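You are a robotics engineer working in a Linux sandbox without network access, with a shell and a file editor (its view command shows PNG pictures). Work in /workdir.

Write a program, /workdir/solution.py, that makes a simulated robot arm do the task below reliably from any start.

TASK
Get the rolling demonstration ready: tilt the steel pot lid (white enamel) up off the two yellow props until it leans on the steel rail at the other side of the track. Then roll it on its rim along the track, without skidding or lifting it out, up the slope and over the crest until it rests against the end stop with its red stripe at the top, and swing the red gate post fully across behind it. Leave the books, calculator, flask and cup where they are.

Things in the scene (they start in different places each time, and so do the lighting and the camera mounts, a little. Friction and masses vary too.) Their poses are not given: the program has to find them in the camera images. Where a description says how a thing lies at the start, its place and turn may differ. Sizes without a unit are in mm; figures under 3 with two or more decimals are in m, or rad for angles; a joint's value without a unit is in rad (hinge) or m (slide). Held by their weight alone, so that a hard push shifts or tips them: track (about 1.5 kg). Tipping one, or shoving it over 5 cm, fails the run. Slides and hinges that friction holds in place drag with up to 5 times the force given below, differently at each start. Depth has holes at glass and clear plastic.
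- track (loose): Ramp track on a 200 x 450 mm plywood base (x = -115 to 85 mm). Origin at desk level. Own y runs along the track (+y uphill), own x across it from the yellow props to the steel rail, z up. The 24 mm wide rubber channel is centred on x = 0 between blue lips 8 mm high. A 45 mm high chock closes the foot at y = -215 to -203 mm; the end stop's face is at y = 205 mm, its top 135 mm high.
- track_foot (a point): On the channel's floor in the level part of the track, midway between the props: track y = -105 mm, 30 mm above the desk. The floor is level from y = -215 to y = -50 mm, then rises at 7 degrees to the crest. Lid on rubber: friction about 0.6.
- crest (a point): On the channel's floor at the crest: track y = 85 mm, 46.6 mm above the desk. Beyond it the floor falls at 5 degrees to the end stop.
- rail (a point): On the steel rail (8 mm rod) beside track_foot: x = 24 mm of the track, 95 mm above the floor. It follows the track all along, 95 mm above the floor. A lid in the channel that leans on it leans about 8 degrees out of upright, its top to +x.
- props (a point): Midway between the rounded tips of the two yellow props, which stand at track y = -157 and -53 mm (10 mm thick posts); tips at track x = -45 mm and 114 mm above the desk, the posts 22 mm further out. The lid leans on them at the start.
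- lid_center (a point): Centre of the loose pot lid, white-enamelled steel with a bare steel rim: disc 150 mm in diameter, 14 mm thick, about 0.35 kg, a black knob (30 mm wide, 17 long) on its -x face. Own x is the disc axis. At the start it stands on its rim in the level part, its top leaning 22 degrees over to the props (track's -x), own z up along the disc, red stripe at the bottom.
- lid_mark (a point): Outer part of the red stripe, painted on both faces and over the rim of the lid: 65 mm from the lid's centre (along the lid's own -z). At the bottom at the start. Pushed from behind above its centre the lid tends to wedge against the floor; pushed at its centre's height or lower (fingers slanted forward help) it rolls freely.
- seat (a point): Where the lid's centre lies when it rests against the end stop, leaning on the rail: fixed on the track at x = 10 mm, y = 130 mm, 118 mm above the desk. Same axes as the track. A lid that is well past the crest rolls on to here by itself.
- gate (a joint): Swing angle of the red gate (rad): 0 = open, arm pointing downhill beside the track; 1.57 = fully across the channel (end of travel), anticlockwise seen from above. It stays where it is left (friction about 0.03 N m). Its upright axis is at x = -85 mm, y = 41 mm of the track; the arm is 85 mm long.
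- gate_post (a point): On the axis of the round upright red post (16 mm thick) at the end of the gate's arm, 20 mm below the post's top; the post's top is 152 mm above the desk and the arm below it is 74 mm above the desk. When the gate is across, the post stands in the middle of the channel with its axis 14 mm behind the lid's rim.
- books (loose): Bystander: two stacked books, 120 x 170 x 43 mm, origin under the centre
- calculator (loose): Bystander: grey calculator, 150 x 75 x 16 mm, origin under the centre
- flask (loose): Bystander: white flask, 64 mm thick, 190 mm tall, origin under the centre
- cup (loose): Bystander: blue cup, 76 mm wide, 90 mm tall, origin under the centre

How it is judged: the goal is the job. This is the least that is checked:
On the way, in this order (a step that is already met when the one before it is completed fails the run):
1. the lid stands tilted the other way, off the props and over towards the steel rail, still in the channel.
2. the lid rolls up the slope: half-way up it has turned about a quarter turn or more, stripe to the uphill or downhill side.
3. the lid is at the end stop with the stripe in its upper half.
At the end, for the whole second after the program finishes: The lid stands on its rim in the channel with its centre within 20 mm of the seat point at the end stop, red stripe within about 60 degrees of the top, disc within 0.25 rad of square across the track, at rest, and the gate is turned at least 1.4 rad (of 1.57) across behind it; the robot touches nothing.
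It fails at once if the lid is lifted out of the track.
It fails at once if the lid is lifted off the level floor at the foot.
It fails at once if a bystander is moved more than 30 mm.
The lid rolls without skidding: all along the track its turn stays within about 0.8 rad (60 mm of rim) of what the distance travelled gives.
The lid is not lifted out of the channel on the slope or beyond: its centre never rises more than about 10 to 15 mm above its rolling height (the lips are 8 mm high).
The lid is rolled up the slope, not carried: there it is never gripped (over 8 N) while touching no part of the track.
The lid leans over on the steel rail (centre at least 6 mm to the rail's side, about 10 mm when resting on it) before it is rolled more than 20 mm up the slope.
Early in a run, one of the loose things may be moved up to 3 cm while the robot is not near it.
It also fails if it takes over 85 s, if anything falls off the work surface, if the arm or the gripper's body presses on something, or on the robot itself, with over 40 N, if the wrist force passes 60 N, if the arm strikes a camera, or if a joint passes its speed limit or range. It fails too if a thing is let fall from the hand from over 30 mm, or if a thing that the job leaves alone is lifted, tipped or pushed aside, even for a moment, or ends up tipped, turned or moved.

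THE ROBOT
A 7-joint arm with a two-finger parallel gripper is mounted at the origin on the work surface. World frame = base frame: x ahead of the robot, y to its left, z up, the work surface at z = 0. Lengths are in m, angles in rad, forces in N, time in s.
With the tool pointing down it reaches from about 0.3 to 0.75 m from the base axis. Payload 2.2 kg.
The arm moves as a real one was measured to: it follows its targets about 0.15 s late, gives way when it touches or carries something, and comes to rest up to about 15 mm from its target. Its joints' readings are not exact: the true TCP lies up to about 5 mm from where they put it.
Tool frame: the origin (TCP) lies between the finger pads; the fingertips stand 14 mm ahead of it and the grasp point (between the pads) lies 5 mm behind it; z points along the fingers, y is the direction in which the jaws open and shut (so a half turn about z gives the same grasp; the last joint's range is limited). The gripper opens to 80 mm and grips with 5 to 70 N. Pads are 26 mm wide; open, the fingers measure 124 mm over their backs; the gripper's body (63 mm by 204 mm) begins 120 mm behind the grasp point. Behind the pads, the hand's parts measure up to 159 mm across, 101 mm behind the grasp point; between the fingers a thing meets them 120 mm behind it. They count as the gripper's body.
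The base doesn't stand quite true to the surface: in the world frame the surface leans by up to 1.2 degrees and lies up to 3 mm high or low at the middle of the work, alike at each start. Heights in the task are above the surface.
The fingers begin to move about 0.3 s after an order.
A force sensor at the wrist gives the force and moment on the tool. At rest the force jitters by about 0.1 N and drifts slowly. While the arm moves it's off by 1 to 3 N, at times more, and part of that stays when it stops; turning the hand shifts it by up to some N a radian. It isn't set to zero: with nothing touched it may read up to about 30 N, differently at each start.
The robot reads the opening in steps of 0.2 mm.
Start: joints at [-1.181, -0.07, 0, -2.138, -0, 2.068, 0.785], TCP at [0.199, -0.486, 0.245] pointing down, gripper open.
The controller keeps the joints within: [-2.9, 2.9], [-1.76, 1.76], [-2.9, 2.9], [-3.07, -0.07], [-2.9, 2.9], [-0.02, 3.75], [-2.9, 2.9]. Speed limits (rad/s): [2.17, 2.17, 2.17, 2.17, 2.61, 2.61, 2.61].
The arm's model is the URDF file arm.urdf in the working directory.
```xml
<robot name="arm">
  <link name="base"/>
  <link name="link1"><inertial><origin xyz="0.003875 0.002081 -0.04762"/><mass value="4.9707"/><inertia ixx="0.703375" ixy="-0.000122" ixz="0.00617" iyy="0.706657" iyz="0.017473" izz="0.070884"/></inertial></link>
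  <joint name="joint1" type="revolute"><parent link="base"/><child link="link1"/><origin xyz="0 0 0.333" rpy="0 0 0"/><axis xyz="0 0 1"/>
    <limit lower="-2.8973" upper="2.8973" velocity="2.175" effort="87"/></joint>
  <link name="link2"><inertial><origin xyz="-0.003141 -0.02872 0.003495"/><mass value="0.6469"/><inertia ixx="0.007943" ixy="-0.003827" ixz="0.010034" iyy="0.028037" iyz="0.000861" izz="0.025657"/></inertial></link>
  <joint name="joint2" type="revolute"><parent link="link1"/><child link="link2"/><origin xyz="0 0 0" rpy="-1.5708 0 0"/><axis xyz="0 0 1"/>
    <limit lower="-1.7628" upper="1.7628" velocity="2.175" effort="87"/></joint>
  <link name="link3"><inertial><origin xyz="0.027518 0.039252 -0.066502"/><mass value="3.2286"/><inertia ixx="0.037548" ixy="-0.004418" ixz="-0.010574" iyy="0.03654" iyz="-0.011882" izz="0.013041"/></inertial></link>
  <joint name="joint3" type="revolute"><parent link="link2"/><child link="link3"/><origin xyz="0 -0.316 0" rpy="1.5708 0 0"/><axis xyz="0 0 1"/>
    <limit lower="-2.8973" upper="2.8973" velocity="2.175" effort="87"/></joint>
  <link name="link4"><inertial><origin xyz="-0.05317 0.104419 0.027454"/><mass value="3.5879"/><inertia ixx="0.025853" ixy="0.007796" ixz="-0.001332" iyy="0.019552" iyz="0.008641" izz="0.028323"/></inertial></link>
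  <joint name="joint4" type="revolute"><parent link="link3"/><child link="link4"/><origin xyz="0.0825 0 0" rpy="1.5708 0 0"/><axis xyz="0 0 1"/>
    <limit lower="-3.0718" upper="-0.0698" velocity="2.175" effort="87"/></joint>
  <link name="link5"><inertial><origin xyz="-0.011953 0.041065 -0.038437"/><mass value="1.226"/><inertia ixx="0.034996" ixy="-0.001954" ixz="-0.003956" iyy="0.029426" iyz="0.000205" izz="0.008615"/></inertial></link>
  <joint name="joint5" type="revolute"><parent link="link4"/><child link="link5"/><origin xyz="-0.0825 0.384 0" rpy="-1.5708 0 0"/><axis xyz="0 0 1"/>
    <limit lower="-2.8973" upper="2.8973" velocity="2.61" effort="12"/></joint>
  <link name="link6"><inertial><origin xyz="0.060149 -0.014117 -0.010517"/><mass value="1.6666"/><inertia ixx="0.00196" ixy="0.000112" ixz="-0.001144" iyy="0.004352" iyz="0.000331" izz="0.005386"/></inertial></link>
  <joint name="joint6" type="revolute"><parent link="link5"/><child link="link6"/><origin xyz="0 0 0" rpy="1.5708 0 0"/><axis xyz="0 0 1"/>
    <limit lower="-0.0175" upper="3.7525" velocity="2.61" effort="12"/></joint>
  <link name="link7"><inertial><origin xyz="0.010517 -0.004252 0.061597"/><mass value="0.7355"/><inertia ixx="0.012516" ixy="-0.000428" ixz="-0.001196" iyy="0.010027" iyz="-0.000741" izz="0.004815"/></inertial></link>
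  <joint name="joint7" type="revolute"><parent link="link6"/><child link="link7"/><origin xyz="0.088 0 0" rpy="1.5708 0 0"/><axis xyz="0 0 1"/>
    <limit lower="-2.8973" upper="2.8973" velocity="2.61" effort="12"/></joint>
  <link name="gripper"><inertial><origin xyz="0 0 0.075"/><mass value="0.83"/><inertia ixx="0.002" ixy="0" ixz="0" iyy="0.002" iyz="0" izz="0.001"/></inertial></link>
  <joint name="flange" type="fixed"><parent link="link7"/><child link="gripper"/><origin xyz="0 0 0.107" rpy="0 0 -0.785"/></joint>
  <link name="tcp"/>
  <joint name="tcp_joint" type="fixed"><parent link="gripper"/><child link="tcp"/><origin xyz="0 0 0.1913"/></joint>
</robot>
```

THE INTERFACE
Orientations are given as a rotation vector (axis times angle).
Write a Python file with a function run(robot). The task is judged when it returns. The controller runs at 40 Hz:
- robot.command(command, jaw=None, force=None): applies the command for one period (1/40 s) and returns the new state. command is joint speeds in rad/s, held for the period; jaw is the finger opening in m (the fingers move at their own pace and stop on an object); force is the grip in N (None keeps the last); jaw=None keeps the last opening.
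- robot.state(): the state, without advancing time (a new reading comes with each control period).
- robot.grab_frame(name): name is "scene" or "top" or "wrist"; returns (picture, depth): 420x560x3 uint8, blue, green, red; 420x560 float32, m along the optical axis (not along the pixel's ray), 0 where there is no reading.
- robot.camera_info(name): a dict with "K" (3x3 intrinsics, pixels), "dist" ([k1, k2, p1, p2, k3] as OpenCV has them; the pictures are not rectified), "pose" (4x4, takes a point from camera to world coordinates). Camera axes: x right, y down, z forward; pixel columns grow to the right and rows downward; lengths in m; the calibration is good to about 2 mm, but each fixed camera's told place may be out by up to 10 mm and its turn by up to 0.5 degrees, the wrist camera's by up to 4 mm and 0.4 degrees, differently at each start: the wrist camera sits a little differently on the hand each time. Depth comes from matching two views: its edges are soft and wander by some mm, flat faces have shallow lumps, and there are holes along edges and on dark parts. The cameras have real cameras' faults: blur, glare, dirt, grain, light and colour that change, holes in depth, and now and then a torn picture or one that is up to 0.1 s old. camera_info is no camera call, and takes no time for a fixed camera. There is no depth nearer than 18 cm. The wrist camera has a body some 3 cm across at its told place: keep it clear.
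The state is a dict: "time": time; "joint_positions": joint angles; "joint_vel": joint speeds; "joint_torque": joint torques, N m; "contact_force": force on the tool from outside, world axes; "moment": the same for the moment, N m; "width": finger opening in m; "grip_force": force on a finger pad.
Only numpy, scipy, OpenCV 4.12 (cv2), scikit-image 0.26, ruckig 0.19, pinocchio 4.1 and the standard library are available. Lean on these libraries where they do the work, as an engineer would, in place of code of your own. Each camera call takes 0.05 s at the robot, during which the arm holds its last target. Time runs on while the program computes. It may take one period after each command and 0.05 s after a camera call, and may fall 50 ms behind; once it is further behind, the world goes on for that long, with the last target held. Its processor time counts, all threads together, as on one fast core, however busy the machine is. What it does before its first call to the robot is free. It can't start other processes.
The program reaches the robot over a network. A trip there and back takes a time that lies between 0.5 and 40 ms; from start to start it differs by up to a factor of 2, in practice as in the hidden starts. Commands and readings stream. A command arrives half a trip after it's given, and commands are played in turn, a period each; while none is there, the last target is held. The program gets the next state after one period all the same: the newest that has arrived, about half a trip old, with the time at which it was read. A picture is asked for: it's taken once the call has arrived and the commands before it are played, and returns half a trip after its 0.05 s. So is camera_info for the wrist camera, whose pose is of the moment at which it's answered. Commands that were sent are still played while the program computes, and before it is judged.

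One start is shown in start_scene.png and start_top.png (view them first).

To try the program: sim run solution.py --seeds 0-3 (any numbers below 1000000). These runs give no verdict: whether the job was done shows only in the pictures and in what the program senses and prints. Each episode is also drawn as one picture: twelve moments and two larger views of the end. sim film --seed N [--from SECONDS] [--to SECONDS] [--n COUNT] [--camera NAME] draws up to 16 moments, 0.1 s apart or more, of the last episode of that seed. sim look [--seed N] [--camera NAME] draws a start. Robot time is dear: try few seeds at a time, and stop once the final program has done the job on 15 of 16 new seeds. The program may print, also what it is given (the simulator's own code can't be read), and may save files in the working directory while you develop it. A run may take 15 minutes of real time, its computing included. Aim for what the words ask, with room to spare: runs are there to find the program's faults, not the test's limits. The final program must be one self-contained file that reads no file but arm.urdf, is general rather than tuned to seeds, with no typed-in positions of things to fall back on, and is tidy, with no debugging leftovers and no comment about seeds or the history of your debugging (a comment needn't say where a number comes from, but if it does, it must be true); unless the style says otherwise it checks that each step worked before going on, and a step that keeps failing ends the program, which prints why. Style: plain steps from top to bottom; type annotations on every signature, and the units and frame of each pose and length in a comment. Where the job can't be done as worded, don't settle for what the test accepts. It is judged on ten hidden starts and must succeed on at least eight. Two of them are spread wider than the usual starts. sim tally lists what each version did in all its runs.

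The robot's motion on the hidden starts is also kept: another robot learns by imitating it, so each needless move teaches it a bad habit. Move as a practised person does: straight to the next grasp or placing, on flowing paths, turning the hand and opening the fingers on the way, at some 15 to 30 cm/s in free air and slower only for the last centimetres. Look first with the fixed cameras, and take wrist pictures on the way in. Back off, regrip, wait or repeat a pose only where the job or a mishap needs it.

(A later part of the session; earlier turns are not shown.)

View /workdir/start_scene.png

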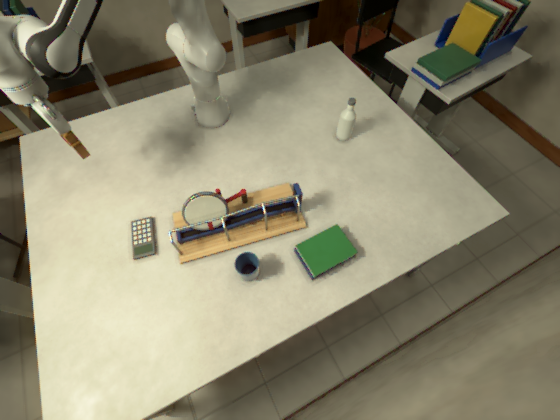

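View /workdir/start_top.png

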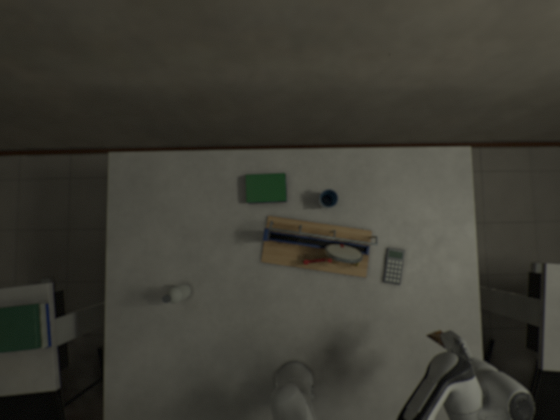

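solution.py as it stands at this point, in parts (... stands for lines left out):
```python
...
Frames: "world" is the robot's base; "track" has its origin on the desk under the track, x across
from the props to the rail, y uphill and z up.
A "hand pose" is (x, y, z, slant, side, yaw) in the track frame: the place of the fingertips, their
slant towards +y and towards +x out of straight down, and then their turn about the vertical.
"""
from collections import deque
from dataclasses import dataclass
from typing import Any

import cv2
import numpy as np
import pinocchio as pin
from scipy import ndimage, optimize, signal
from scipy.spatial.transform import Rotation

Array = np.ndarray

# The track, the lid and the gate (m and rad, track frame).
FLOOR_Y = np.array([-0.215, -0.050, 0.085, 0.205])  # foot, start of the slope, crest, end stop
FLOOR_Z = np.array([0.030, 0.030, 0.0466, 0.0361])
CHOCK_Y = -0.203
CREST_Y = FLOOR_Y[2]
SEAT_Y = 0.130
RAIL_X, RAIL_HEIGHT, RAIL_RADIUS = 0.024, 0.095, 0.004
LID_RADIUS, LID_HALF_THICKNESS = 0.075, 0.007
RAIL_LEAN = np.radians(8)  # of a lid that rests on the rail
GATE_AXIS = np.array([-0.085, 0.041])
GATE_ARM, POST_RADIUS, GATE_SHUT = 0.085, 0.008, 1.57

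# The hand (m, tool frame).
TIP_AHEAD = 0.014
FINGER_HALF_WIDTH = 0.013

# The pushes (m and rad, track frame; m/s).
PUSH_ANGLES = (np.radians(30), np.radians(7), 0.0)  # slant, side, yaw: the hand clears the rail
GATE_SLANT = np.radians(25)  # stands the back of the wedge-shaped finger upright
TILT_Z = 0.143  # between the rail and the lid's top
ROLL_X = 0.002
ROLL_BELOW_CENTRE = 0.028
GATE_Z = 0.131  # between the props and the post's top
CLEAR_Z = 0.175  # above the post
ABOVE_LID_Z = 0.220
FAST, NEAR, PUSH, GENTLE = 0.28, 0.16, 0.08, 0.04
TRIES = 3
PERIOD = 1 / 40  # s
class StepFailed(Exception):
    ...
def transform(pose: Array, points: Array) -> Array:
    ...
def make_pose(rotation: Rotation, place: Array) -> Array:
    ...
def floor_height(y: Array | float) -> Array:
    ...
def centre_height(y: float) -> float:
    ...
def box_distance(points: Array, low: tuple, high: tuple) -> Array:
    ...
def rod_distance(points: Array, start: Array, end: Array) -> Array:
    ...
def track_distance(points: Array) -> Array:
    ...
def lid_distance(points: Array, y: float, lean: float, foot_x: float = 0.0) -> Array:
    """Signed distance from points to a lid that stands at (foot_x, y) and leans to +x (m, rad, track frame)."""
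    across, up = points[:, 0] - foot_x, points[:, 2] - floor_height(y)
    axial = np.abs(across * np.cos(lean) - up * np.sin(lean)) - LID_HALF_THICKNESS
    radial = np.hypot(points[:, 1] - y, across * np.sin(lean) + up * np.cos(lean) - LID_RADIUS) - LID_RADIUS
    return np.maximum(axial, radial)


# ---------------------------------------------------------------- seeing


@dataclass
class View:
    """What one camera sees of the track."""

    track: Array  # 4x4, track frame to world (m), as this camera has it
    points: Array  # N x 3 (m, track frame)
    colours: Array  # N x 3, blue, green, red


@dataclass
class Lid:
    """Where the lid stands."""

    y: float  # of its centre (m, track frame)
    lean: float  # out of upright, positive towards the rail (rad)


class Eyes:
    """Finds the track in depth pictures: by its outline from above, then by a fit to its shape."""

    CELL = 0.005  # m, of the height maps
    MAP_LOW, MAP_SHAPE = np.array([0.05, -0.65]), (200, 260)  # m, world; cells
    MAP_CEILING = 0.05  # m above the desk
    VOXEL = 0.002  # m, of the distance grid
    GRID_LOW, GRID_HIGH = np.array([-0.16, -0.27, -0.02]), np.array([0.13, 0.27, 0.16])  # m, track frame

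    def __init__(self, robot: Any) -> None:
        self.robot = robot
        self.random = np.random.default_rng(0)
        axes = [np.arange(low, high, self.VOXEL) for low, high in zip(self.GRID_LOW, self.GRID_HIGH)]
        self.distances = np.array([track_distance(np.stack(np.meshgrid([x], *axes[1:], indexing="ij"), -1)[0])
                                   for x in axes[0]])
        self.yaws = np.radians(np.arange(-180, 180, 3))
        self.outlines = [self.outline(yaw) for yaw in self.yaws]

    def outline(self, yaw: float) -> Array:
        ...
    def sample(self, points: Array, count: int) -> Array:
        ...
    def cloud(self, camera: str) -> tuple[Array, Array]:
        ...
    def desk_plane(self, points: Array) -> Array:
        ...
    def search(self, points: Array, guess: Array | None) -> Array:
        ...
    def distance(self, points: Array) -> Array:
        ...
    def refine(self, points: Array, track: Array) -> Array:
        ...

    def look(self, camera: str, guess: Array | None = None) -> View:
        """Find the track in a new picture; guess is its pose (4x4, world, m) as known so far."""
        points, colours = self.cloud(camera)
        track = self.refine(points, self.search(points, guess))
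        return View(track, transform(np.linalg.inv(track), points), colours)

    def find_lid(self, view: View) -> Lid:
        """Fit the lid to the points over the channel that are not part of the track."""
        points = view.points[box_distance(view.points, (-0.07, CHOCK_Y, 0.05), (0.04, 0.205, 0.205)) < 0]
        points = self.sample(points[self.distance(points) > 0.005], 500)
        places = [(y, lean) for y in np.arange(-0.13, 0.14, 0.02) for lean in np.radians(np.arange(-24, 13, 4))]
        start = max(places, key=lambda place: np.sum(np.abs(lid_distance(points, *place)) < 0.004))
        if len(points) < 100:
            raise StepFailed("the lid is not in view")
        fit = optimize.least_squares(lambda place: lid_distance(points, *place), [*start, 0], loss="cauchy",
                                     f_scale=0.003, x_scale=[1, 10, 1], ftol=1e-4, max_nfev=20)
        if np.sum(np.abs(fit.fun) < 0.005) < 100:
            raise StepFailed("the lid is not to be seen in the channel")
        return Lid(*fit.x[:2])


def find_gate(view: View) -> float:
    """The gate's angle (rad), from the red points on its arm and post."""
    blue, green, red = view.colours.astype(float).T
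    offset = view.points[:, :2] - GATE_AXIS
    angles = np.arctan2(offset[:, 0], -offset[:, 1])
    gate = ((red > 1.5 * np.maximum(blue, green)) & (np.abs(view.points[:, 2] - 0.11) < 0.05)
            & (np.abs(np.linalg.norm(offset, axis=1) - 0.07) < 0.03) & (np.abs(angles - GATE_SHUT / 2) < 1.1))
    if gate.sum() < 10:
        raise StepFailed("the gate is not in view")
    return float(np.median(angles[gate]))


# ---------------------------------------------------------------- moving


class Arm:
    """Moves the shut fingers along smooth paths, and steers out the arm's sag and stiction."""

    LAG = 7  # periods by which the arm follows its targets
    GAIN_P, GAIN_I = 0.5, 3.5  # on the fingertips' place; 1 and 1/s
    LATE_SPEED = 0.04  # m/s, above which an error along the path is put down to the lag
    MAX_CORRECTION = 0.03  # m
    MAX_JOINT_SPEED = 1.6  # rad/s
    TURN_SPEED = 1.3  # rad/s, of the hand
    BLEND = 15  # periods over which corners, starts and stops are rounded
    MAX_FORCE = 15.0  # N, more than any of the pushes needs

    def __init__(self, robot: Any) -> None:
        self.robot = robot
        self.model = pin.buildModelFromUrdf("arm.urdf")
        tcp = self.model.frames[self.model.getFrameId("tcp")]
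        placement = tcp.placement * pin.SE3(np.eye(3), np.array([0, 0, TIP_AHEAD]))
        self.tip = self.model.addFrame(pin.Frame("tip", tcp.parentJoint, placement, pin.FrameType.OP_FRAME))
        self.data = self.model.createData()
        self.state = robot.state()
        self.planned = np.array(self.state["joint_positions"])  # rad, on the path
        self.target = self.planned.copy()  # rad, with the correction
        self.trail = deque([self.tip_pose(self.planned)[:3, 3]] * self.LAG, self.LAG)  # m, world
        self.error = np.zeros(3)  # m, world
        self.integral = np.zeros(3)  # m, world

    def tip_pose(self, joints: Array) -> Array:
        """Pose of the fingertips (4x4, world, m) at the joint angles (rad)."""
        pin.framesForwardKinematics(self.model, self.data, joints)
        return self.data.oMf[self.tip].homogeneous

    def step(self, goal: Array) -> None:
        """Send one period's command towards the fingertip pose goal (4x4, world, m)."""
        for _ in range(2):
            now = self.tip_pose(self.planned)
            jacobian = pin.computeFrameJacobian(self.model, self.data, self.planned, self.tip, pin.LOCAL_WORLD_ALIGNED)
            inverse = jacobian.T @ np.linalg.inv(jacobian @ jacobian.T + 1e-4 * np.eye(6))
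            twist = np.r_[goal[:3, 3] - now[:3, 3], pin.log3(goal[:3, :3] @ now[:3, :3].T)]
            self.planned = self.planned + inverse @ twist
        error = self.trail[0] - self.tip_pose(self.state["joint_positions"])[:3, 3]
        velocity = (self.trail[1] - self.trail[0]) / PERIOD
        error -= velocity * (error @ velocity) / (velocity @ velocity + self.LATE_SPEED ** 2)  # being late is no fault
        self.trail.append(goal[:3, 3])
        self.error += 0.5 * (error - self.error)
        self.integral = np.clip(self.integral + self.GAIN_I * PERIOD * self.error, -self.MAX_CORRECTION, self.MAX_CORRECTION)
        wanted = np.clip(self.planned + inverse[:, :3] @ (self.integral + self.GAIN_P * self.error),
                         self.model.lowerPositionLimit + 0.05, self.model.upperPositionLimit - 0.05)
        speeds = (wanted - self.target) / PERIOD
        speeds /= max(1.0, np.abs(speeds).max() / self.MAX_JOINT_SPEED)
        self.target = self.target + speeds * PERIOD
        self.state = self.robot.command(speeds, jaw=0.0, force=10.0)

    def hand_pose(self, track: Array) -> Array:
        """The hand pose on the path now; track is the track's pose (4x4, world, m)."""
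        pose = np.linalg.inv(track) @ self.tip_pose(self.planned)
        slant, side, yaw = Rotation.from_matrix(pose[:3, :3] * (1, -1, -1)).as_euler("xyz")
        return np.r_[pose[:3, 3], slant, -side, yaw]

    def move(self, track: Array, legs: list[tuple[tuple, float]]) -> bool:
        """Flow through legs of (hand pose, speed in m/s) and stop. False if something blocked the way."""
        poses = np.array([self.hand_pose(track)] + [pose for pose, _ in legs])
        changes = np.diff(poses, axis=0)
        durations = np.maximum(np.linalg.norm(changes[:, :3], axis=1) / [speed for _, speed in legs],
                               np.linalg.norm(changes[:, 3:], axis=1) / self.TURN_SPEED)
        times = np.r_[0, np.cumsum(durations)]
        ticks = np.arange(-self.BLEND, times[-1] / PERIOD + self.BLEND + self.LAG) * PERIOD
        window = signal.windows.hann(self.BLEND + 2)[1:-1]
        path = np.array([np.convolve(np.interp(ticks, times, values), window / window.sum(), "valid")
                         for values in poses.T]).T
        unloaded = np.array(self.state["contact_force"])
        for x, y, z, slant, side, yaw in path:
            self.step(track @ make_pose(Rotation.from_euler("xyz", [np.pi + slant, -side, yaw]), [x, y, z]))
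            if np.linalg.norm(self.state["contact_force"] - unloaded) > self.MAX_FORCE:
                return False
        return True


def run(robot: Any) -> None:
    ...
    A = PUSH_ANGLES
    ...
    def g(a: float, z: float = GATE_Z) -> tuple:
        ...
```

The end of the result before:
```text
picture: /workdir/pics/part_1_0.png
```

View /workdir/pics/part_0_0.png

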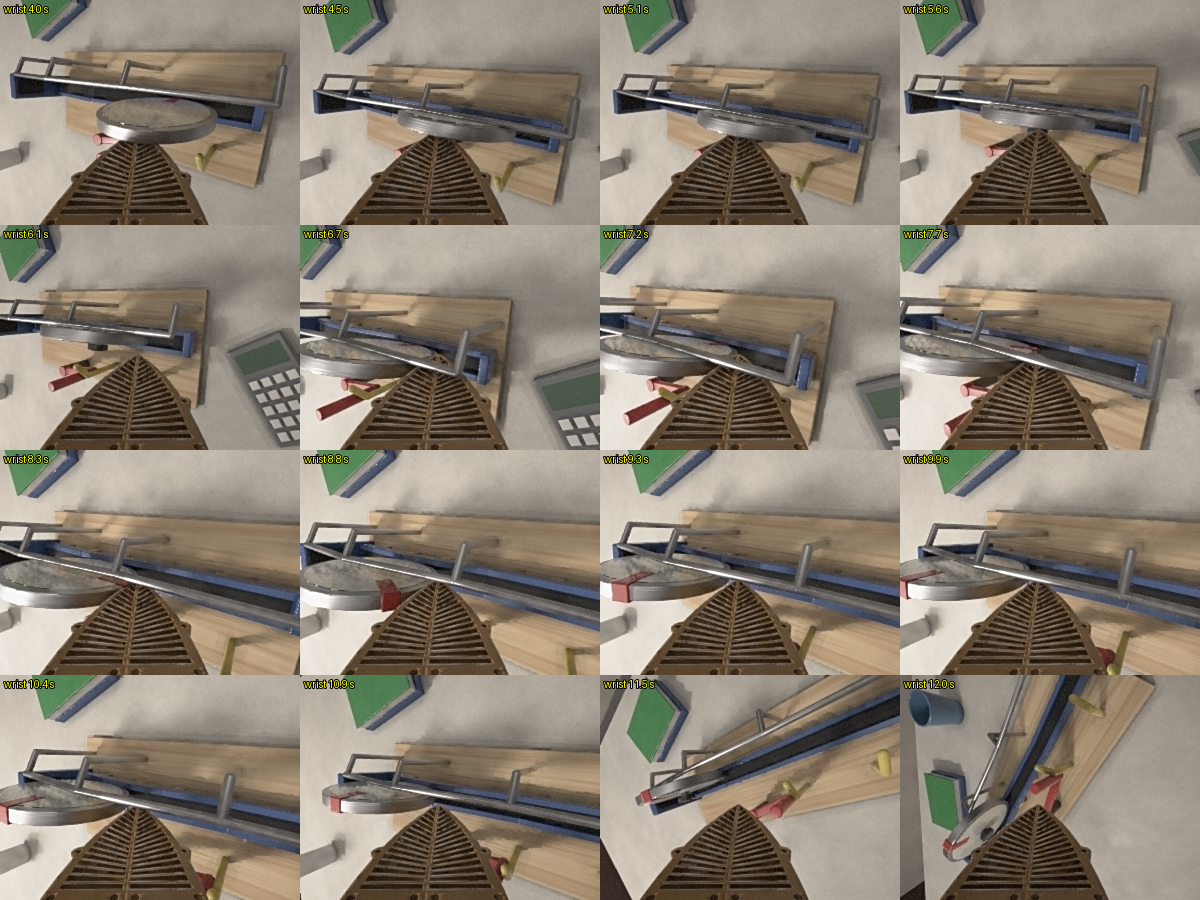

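```bash
cd /workdir; cat > dev/pc.py <<'E'
import sys;sys.path[:0]=['dev','.'];import solution as S,pickle,numpy as np,cv2
np.set_printoptions(precision=2,suppress=True)
class R:
    def grab_frame(s,n): return s.f[1]
    def camera_info(s,n): return s.f[2]
r=R();E=S.Eyes(r);d=pickle.load(open(sys.argv[1],'rb'));W=d['tracks'][1][1]
def draw(Q,col,a,b,ra,rb,order,s=2):
    im=np.full(((rb[1]-rb[0])*s,(ra[1]-ra[0])*s,3),255,np.uint8)
    for v in range(ra[0],ra[1],10): im[:,(v-ra[0])*s]=200 if v%50==0 else 238
    for v in range(rb[0]+10,rb[1],10): im[(rb[1]-v)*s]=200 if v%50==0 else 238
    i=np.argsort(order);u=((Q[i,a]*1000-ra[0])*s).astype(int);v=((rb[1]-Q[i,b]*1000)*s).astype(int)
    k=(u>=0)&(v>=0)&(u<im.shape[1]-1)&(v<im.shape[0]-1)
    for du in(0,1):
        for dv in (0,1): im[v[k]+dv,u[k]+du]=col[i][k]*.7
    return im
rows=[]
for f in d['frames'][2:]:
    r.f=f
    try: v=E.look(f[0],W)
    except S.StepFailed as e: print(e);continue
    D=np.linalg.inv(W)@v.track
    try: l=E.find_lid(v)
    except S.StepFailed as e: l=e
    print(f[0],D[:3,3]*1000,S.Rotation.from_matrix(D[:3,:3]).as_euler('xyz',True),l)
    Q,c=v.points,v.colours;k=(Q[:,2]>.025)&(abs(Q[:,0])<.1)&(abs(Q[:,1])<.23);Q=Q[k];c=c[k]
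    k=abs(Q[:,1]-(.125 if f[3]>300 else -.1))<.05;h=Q[:,2]>.06
    rows.append(np.hstack([draw(Q,c,1,2,(-200,230),(20,210),Q[:,0]),draw(Q[h],c[h],1,0,(-200,230),(-100,90),Q[h,2]),draw(Q[k],c[k],0,2,(-50,70),(20,210),-Q[k,1])]))
cv2.imwrite('dev/o.png',np.vstack(rows))
E
python dev/pc.py dev/r_8fb6b5f5.pkl
```

View /workdir/dev/o.png

```text
wrist [ 1.1  -4.46 -2.79] [-0.21 -0.04 -0.26] Lid(y=np.float64(-0.09152891904307427), lean=np.float64(0.15456490277476814))
scene [-3.33 -1.59  5.47] [-0.2   0.87 -1.98] Lid(y=np.float64(-0.09142756152691824), lean=np.float64(0.10302445070118306))
wrist [  2.74 103.71  -3.17] [-0.13 -0.15  0.49] Lid(y=np.float64(0.021765459294120205), lean=np.float64(0.15245597635688032))
scene [-3.57 -1.06  5.12] [-0.04  0.81 -1.61] Lid(y=np.float64(0.0894330002340215), lean=np.float64(-0.1818249967910005))
wrist [ 3.6  -3.04 -3.04] [-0.09  0.11 -0.1 ] Lid(y=np.float64(0.12973593070558806), lean=np.float64(-0.01081053457526831))
wrist [ 3.2  -2.97 -2.63] [-0.09  0.09 -0.12] Lid(y=np.float64(0.12959501398157122), lean=np.float64(-0.002839485033334108))
```

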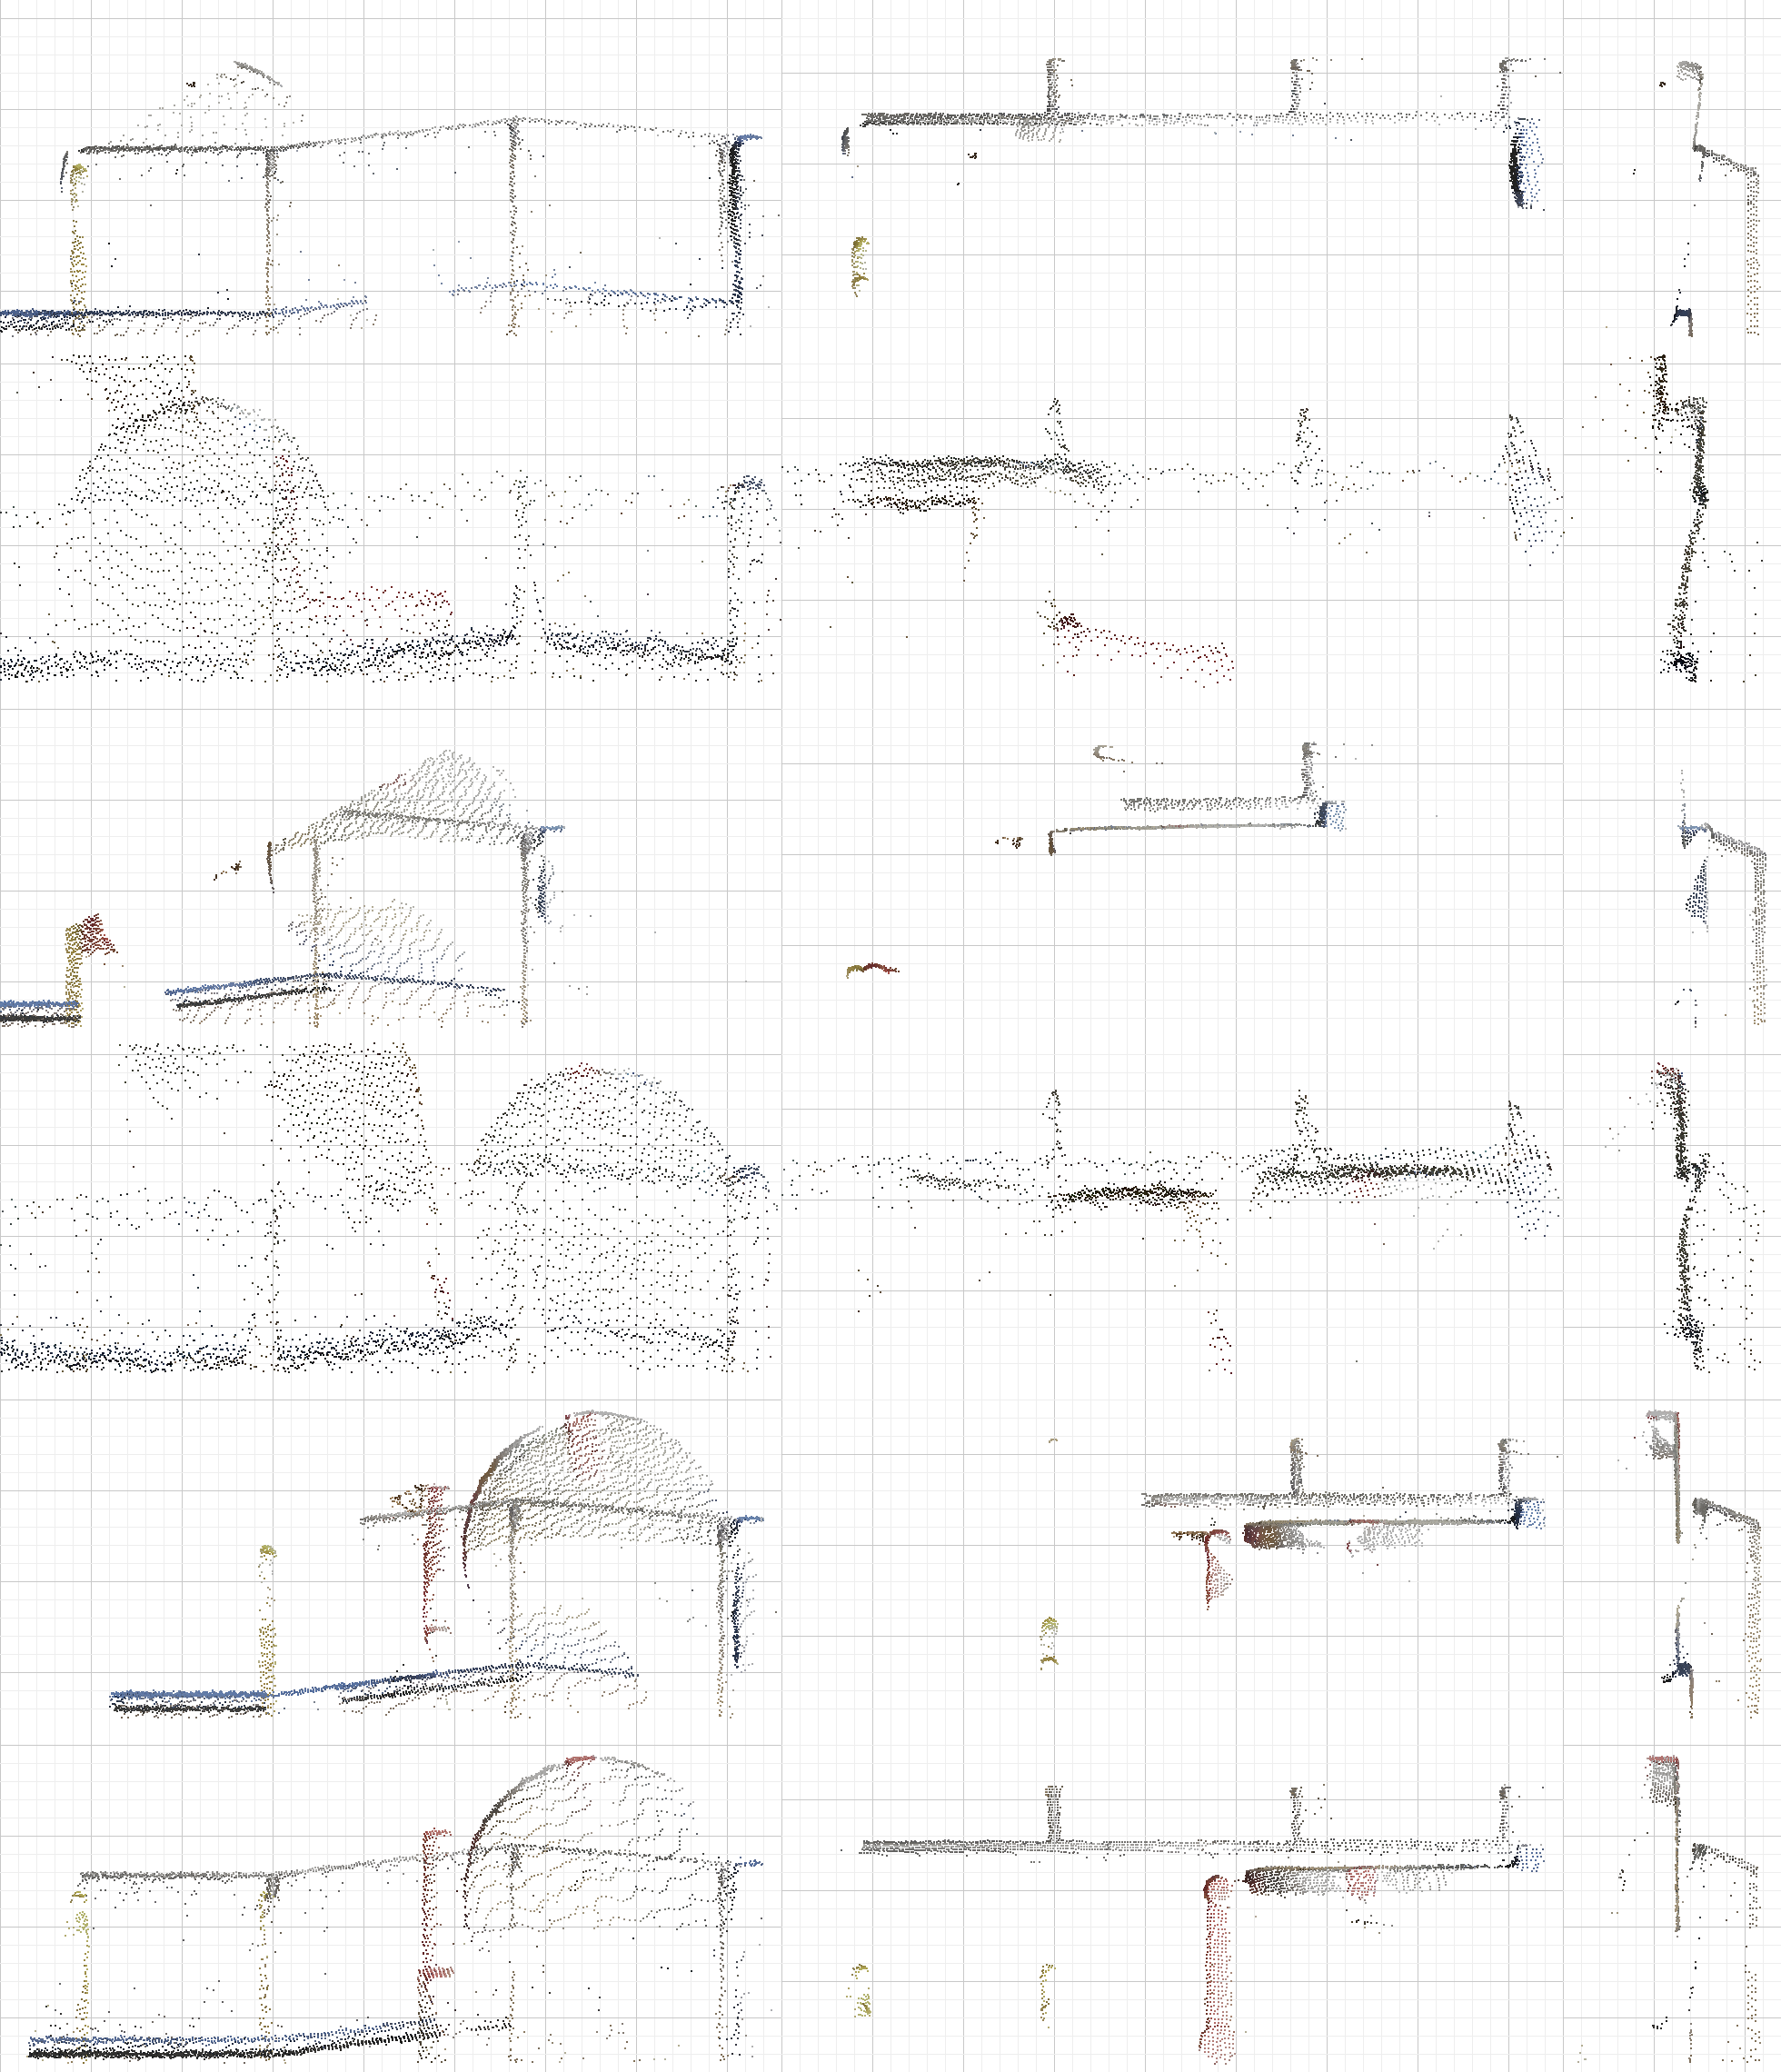

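```bash
cd /workdir; python - <<'E'
s=open('solution.py').read()
def rep(a,b):
    global s
    assert a in s,a
    s=s.replace(a,b)
rep(s[s.index('# The pushes'):s.index('PERIOD =')],'''# The pushes (m and rad, track frame). Angles are (slant, side, yaw).
TILT_ANGLES = tuple(np.radians([25, 0, 0]))
ROLL_ANGLES = tuple(np.radians([38, 12, -3]))  # the finger's back gets under the rim, the hand clears the rail
CREST_ANGLES = tuple(np.radians([32, 12, -3]))  # the hand's heel clears the props
GATE_SLANT = np.radians(25)  # stands the back of the wedge-shaped finger upright
BESIDE_LID_X = -0.090  # clear of the lid on its props
ON_RAIL_X = -0.004  # with the lid pushed against the rail
TILT_Z = 0.143  # between the rail and the lid's top
ROLL_X = 0.007  # the finger spans the whole rim
ROLL_BEHIND, ROLL_BELOW = 0.071, 0.028  # of the fingertips, from the centre of the rolling lid
GATE_Z = 0.131  # between the props and the post's top
ABOVE_POST_Z = 0.182
ABOVE_LID_Z = 0.220
FAST, NEAR, PUSH, GENTLE = 0.28, 0.17, 0.08, 0.04  # m/s

TRIES = 3
''')
rep("RAIL_LEAN = np.radians(8)  # of a lid that rests on the rail\n","")
rep("from typing import Any","from typing import Any, Callable")
rep('''    lean: float  # out of upright, positive towards the rail (rad)
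''','''    lean: float  # out of upright, positive towards the rail (rad)

    def on_rail(self) -> bool:
        """Whether it leans over to the rail, where it rests at about 8 degrees."""
        return self.lean > np.radians(4)

    def at_stop(self) -> bool:
        """Whether it stands at the end stop."""
        return abs(self.y - SEAT_Y) < 0.018 and abs(self.lean) < 0.25
''')
rep('''    def __init__(self, robot: Any) -> None:
        self.robot = robot
        self.random''','''    def __init__(self, robot: Any) -> None:
        self.robot = robot
        self.mount_error: float | None = None  # m, of the wrist camera along the tool's x
        self.random''')
rep(s[s.index('    def look('):s.index('    def find_lid')],'''    def look(self, camera: str, tip: Array, guess: Array | None, rough: bool) -> View:
        """Find the track in a new picture.

        tip is the fingertips' pose and guess the track's as known so far (4x4, world, m);
        rough says that the guess may be some cm out.
        """
        points, colours = self.cloud(camera)
        x, y, z = transform(np.linalg.inv(tip), points).T
        on_hand = (np.abs(x) < 0.019 - np.minimum(z + 0.08, 0)) & (np.abs(y) < 0.012 - 0.8 * z) & (z < 0.005)
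        if camera == "wrist":
            if self.mount_error is None and on_hand.sum() >= 10:  # the fingers' flank shows how the camera sits
                self.mount_error = float(np.percentile(x[on_hand], 70)) - FINGER_HALF_WIDTH
            points = points - tip[:3, 0] * (self.mount_error or 0.0)
        points, colours = points[~on_hand], colours[~on_hand]
        track = self.refine(points, self.search(points, guess) if rough or camera != "wrist" else guess)
        return View(track, transform(np.linalg.inv(track), points), colours)

''')
rep(s[s.index('        places = [(y, lean)'):s.index('        fit = optimize.least_squares(lambda place')],'''        if len(points) < 80:
            raise StepFailed("the lid is not in view")
        places = [(y, lean) for y in np.arange(-0.13, 0.14, 0.02) for lean in np.radians(np.arange(-26, 13, 3))]
        start = max(places, key=lambda place: np.sum(np.abs(lid_distance(points, *place)) < 0.004))
''')
rep('''                                     f_scale=0.003, x_scale=[1, 10, 1], ftol=1e-4, max_nfev=20)
        if np.sum(np.abs(fit.fun) < 0.005) < 100:''','''                                     bounds=([-0.2, -1, -0.007], [0.2, 1, 0.007]), f_scale=0.003,
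                                     x_scale=[1, 10, 1], ftol=1e-4, max_nfev=20)
        if np.sum(np.abs(fit.fun) < 0.005) < 60:''')
rep("return Lid(*fit.x[:2])","return Lid(float(fit.x[0]), float(fit.x[1]))")
rep(s[s.index('def find_gate'):s.index('# ---------------------------------------------------------------- moving')],'''def red_points(view: View) -> Array:
    """The red ones of the view's points (m, track frame)."""
    blue, green, red = view.colours.astype(float).T
    return view.points[(red > 1.35 * np.maximum(blue, green)) & (red - green > 2 * (green - blue))]


def find_gate(view: View) -> float:
    """The gate's angle (rad), from the red points on its arm and post."""
    points = red_points(view)
    offset = points[:, :2] - GATE_AXIS
    angles = np.arctan2(offset[:, 0], -offset[:, 1])
    gate = ((np.abs(points[:, 2] - 0.11) < 0.05) & (np.abs(np.linalg.norm(offset, axis=1) - 0.07) < 0.03)
            & (np.abs(angles - GATE_SHUT / 2) < 1.1))
    if gate.sum() < 10:
        raise StepFailed("the gate is not in view")
    angles = angles[gate]
    angles = angles[np.abs(angles - np.median(angles)) < 0.25]
    return float(np.percentile(angles, [3, 97]).mean())


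def find_stripe(view: View) -> float:
    """How far the stripe of the lid at the end stop is turned from the top (rad, positive uphill)."""
    points = red_points(view)
    points = points[(np.abs(points[:, 0] - 0.01) < 0.025) & (points[:, 1] > SEAT_Y - LID_RADIUS + 0.005)]
    if len(points) < 5:
        raise StepFailed("the stripe is not in view")
    _, y, z = np.median(points, axis=0)
    return float(np.arctan2(y - SEAT_Y, z - centre_height(SEAT_Y)))


''')
rep("MAX_FORCE = 15.0","MAX_FORCE = 12.0")
rep(s[s.index('        self.planned = np.array(self.state'):s.index('    def tip_pose')],'''        self.target = np.array(self.state["joint_positions"])  # rad, as sent to the robot
        self.restart()

    def restart(self) -> None:
        """Let the next path begin where the arm is."""
        self.planned = np.array(self.state["joint_positions"])  # rad, on the path
        self.trail = deque([self.tip_pose(self.planned)[:3, 3]] * self.LAG, self.LAG)  # m, world
        self.error = np.zeros(3)  # m, world
        self.integral = np.zeros(3)  # m, world

''')
rep('''        self.state = self.robot.command(speeds, jaw=0.0, force=10.0)
''','''        self.state = self.robot.command(speeds, jaw=0.0, force=10.0)

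    def settle(self) -> Array:
        """Hold until the arm is still enough for a picture; returns the fingertips' pose (4x4, world, m)."""
        for _ in range(12):
            if np.abs(self.state["joint_vel"]).max() < 0.015:
                break
            self.state = self.robot.command(np.zeros(7))
        return self.tip_pose(self.state["joint_positions"])
''')
rep('''legs: list[tuple[tuple, float]]) -> bool:
        """Flow through legs of (hand pose, speed in m/s) and stop. False if something blocked the way."""''','''legs: list[Leg]) -> None:
        """Flow through the legs and stop, sooner if something blocks the way; track as in hand_pose."""''')
rep('''                return False
        return True
''','''                print("The hand met more force than a push needs, and stopped.")
                self.restart()
                return
''')
rep("self.BLEND + self.LAG) * PERIOD","self.BLEND + self.LAG // 2) * PERIOD")
rep("Array = np.ndarray\n","Array = np.ndarray\nLeg = tuple[tuple, float]  # a hand pose and the speed (m/s) on the way to it\n")
s=s[:s.index('def run(')]+'''# ---------------------------------------------------------------- the job


class Job:
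    """The steps of the job, and what is known of the track between them."""

    def __init__(self, robot: Any) -> None:
        self.eyes = Eyes(robot)
        self.arm = Arm(robot)
        self.track: Array | None = None  # 4x4, track frame to world (m)

    def observe(self, read: Callable[[View], Any], rough: bool = False) -> Any:
        """What read makes of a wrist picture, or failing that of the fixed cameras'; updates the track's pose."""
        problems = []
        for camera in ("wrist", "wrist", "scene", "top"):
            try:
                view = self.eyes.look(camera, self.arm.settle(), self.track, rough)
                if camera == "wrist":
                    self.track, rough = view.track, False
                elif rough:
                    break  # the fixed cameras are not exact enough to push by
                return read(view)
            except StepFailed as problem:
                problems.append(f"{camera} camera: {problem}")
        raise StepFailed("; ".join(problems))

    def find_track(self) -> None:
        """Find the track with a fixed camera."""
        for camera in ("top", "scene") * TRIES:
            try:
                self.track = self.eyes.look(camera, self.arm.settle(), None, True).track
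                return
            except StepFailed as problem:
                print(f"{camera} camera: {problem}")
        raise StepFailed("the track cannot be found")

    def approach(self) -> tuple[Lid, float]:
        """Go over the props and take a close look; returns the lid and the gate's angle (rad)."""
        self.arm.move(self.track, [((BESIDE_LID_X - 0.005, -0.115, ABOVE_LID_Z, *TILT_ANGLES), FAST)])
        return self.observe(lambda view: (self.eyes.find_lid(view), find_gate(view)), rough=True)

    def lift(self) -> None:
        """Draw the fingers back from what they pushed and up out of the track."""
        x, y, z, slant, side, yaw = self.arm.hand_pose(self.track)
        self.arm.move(self.track, [((x - 0.012, y - 0.012, z + 0.02, slant, side, yaw), NEAR),
                                   ((x - 0.020, y - 0.030, ABOVE_LID_Z, slant, 0, yaw), NEAR)])

    def tilt(self, lid: Lid) -> Lid:
        """Push the lid's top over from the props' side until it leans on the rail."""
        for attempt in range(TRIES):
            end_x = ON_RAIL_X + 0.003 * attempt
            way = [(end_x - 0.010, TILT_Z, PUSH), (end_x, TILT_Z, GENTLE)]  # x, z, speed
            if attempt == 0 or lid.lean < np.radians(-12):  # the finger is not behind the lid yet
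                if attempt > 0:
                    self.lift()
                way = [(BESIDE_LID_X, ABOVE_LID_Z - 0.02, NEAR), (BESIDE_LID_X, TILT_Z + 0.008, NEAR),
                       (BESIDE_LID_X + 0.015, TILT_Z, PUSH)] + way
            self.arm.move(self.track, [((x, lid.y, z, *TILT_ANGLES), speed) for x, z, speed in way])
            lid = self.observe(self.eyes.find_lid)
            if lid.on_rail():
                return lid
        raise StepFailed(f"the lid does not lean on the rail ({np.degrees(lid.lean):.0f} degrees)")

    def roll(self, lid: Lid) -> Lid:
        """Go round behind the lid and push it below its centre, up the slope and well over the crest."""
        def pushing(y: float, angles: tuple = ROLL_ANGLES) -> tuple:
            """The hand pose that has the lid's centre at y (m, track frame)."""
            return (ROLL_X, y - ROLL_BEHIND, centre_height(y) - ROLL_BELOW, *angles)

        behind = lid.y - LID_RADIUS - 0.018
        legs = [((-0.018, lid.y - 0.015, TILT_Z, *TILT_ANGLES), NEAR),
                ((-0.014, behind, TILT_Z - 0.008, *CREST_ANGLES), NEAR),
                ((ROLL_X - 0.006, behind, centre_height(lid.y) - ROLL_BELOW + 0.010, *ROLL_ANGLES), NEAR),
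                (pushing(lid.y - 0.010), PUSH), (pushing(lid.y + 0.005), GENTLE)]
        legs += [(pushing(y), PUSH) for y in (FLOOR_Y[1], CREST_Y - 0.025) if y > lid.y + 0.005]
        legs += [(pushing(CREST_Y, CREST_ANGLES), PUSH), (pushing(SEAT_Y - 0.015, CREST_ANGLES), GENTLE)]
        self.arm.move(self.track, legs)
        return self.observe(self.eyes.find_lid)

    def bring_to_stop(self, lid: Lid) -> None:
        """Tilt and roll the lid, anew if it gets away and runs back down."""
        for _ in range(TRIES):
            if not lid.on_rail():
                lid = self.tilt(lid)
            lid = self.roll(lid)
            if lid.at_stop():
                return
            self.lift()
            lid = self.observe(self.eyes.find_lid)
            if lid.at_stop():
                return
            if lid.y > FLOOR_Y[1]:
                break
        raise StepFailed(f"the lid stays at y = {lid.y:.3f} m, leaning {np.degrees(lid.lean):.0f} degrees")

    def shut_gate(self, gate: float) -> None:
        """Hop over the post, which stands at the angle gate (rad), and sweep it round to the end of its travel."""
        def pushing(angle: float, z: float = GATE_Z) -> tuple:
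            """The hand pose that has the gate at angle (rad), with the fingertips at z (m, track frame)."""
            radial, tangent = np.array([np.sin(angle), -np.cos(angle)]), np.array([np.cos(angle), np.sin(angle)])
            x, y = GATE_AXIS + (GATE_ARM - 0.002) * radial - POST_RADIUS * tangent
            return (x, y, z, GATE_SLANT, 0, np.clip(angle + 0.1, 0.5, GATE_SHUT) - GATE_SHUT)

        for _ in range(TRIES):
            x, y, z, *angles = self.arm.hand_pose(self.track)
            start = gate - 0.25
            legs = [((x - 0.020, y - 0.025, max(z, ABOVE_POST_Z - 0.02), *angles), NEAR),
                    (pushing(start, ABOVE_POST_Z), FAST), (pushing(start, GATE_Z + 0.005), NEAR)]
            legs += [(pushing(angle), PUSH) for angle in np.linspace(start + 0.1, GATE_SHUT - 0.12, 12)]
            legs += [(pushing(GATE_SHUT + 0.015), GENTLE)]
            self.arm.move(self.track, legs)
            self.lift()
            gate = self.observe(find_gate)
            if gate > GATE_SHUT - 0.08:
                return
        raise StepFailed(f"the gate stays at {gate:.2f} rad")

    def check_lid(self) -> None:
        """Make sure that the lid is still at the end stop, its stripe at the top."""
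        lid, stripe = self.observe(lambda view: (self.eyes.find_lid(view), find_stripe(view)))
        found = (f"the lid is at y = {lid.y:.3f} m, leaning {np.degrees(lid.lean):.0f} degrees, "
                 f"its stripe {np.degrees(stripe):.0f} degrees from the top")
        if not lid.at_stop() or abs(stripe) > np.radians(60):
            raise StepFailed(found)
        print(f"Done: the gate is across and {found}.")


def run(robot: Any) -> None:
    """Do the job, or print why it cannot be done."""
    job = Job(robot)
    try:
        job.find_track()
        lid, gate = job.approach()
        job.bring_to_stop(lid)
        job.shut_gate(gate)
        job.check_lid()
    except StepFailed as problem:
        print(f"Stopped: {problem}.")
'''
open('solution.py','w').write(s)
w=open('dev/wrap.txt').read()
w=w.replace("    global find_gate","""    lk=Eyes.look
    def look(self, cam, tip, guess, rough):
        v=lk(self,cam,tip,guess,rough)
        if guess is not None: D=np.linalg.inv(guess)@v.track; print(f'  look {cam} shift', (D[:3,3]*1000).round(1), Rotation.from_matrix(D[:3,:3]).as_euler('xyz',True).round(1), 'mount', round((self.mount_error or 0)*1000,1))
        return v
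    Eyes.look=look
    global find_gate""")
open('dev/wrap.txt','w').write(w)
p=open('dev/pc.py').read()
p=p.replace("v=E.look(f[0],W)","v=E.look(f[0],a.tip_pose(d['log'][max(f[3]-1,0)][1]['joint_positions']),W,False)").replace("rows=[]","R.state=lambda s:d['log'][0][1];a=S.Arm(r);rows=[]").replace("[2:]:","[1:]:").replace("True),l)","True),l,E.mount_error)")
open('dev/pc.py','w').write(p)
E
python dev/pc.py dev/r_8fb6b5f5.pkl; cat solution.py dev/wrap.txt > dev/try.py; sim run dev/try.py --seeds 0-2
```

```text
wrist [-0.   -0.01  0.03] [ 0.01  0.03 -0.03] Lid(y=-0.09366624308308491, lean=-0.380302705845712) None
wrist [ 4.95 -4.32 -2.28] [-0.21 -0.07 -0.27] Lid(y=-0.09165196592205058, lean=0.15605657215393015) -0.0039015752002977896
scene [-3.37 -1.5   5.46] [-0.2   0.99 -1.98] Lid(y=-0.09123796775454475, lean=0.10877679713451056) -0.0039015752002977896
wrist [ 8.27 -3.31 -2.65] [-0.15 -0.12 -0.18] Lid(y=0.1299302646545822, lean=-0.00047077839357206956) -0.0039015752002977896
scene [-3.27 -1.27  4.93] [-0.1   0.73 -1.67] Lid(y=0.13045933314218452, lean=0.0061911063716494855) -0.0039015752002977896
wrist [ 7.45 -2.9  -2.96] [-0.09  0.1  -0.14] Lid(y=0.12977809166196577, lean=-0.006827327647955503) -0.0039015752002977896
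wrist [ 6.98 -2.99 -2.6 ] [-0.08  0.08 -0.05] Lid(y=0.12948727850828748, lean=0.0016490104387166884) -0.0039015752002977896
seed 0: ran (12.87 s, 0.44 s of it while the program computed)
  peaks (forces smoothed over 0.04 s; joint_speed as a share of its limit): {'wrist_N': 5.35, 'joint_speed': 0.3}
  printed:
      look wrist shift [-7.8 -2.9  2.6] [ 0.3 -0.5  1.6] mount 0
      [wrist] lid y -94 lean -22.0
      gate 0.20
      look wrist shift [ 0.6 -3.3 -1.4] [-0.1 -0.1 -0.2] mount 0
      [wrist] lid y -91 lean 7.0
      look wrist shift [ 6.1 -0.4 -0.9] [-0.2 -0.3  0.1] mount -2.1
      [wrist] lid y 44 lean -29.7
      look wrist shift [-0.7  1.5 -0.4] [ 0.2  0.2 -0.1] mount -2.1
      [wrist] lid y 22 lean -45.9
    Stopped: the lid stays at y = 0.022 m, leaning -46 degrees.
    /workdir/dev/r_8fb6b5f5.pkl
seed 1: ran (17.37 s, 0.44 s of it while the program computed)
  peaks (forces smoothed over 0.04 s; joint_speed as a share of its limit): {'wrist_N': 6.14, 'joint_speed': 0.48}
  printed:
      look wrist shift [ -0.6 -13.9   9.3] [-0.6 -0.5  1.2] mount 0
      [wrist] lid y -107 lean -21.8
      gate 0.20
      look wrist shift [-0.7 -2.5 -0.7] [-0.1  0.   0. ] mount 0
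      [wrist] lid y -107 lean 7.1
      look wrist shift [6.6 0.7 0.1] [-0.2 -0.3  0.3] mount -1.9
      [wrist] lid y 130 lean -0.4
      look wrist shift [-0.7  1.5 -0.3] [ 0.2  0.3 -0. ] mount -1.9
      gate 1.61
      look wrist shift [-0.2  0.2  0.1] [0. 0. 0.] mount -1.9
      [wrist] lid y 130 lean -0.7
    Done: the gate is across and the lid is at y = 0.130 m, leaning -1 degrees, its stripe -2 degrees from the top.
    /workdir/dev/r_c0f85c36.pkl
seed 2: ran (17.26 s, 0.45 s of it while the program computed)
  peaks (forces smoothed over 0.04 s; joint_speed as a share of its limit): {'wrist_N': 5.26, 'joint_speed': 0.58}
  printed:
      look wrist shift [-13.1  -8.1  -6.7] [-0.4 -0.1  1.1] mount 0
      [wrist] lid y -98 lean -21.9
      gate 0.12
      look wrist shift [ 0.3 -1.8 -1.2] [-0.1 -0.1  0. ] mount 0
      [wrist] lid y -97 lean 7.1
      look wrist shift [5.8 2.2 0.1] [-0.2 -0.2 -0. ] mount -2.0
      [wrist] lid y 131 lean -0.3
      look wrist shift [-1.8 -0.3  0.3] [0.2 0.4 0.1] mount -2.0
      gate 1.59
      look wrist shift [ 0.8 -0.5  0.4] [ 0.  -0.1 -0.1] mount -2.0
      [wrist] lid y 130 lean -0.5
    Done: the gate is across and the lid is at y = 0.130 m, leaning -0 degrees, its stripe -6 degrees from the top.
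    /workdir/dev/r_a35e64c4.pkl
seed 0 drawn, picture: /workdir/pics/film_8_0.png
seed 1 drawn, picture: /workdir/pics/film_8_1.png
seed 2 drawn, picture: /workdir/pics/film_8_2.png
3 run
```

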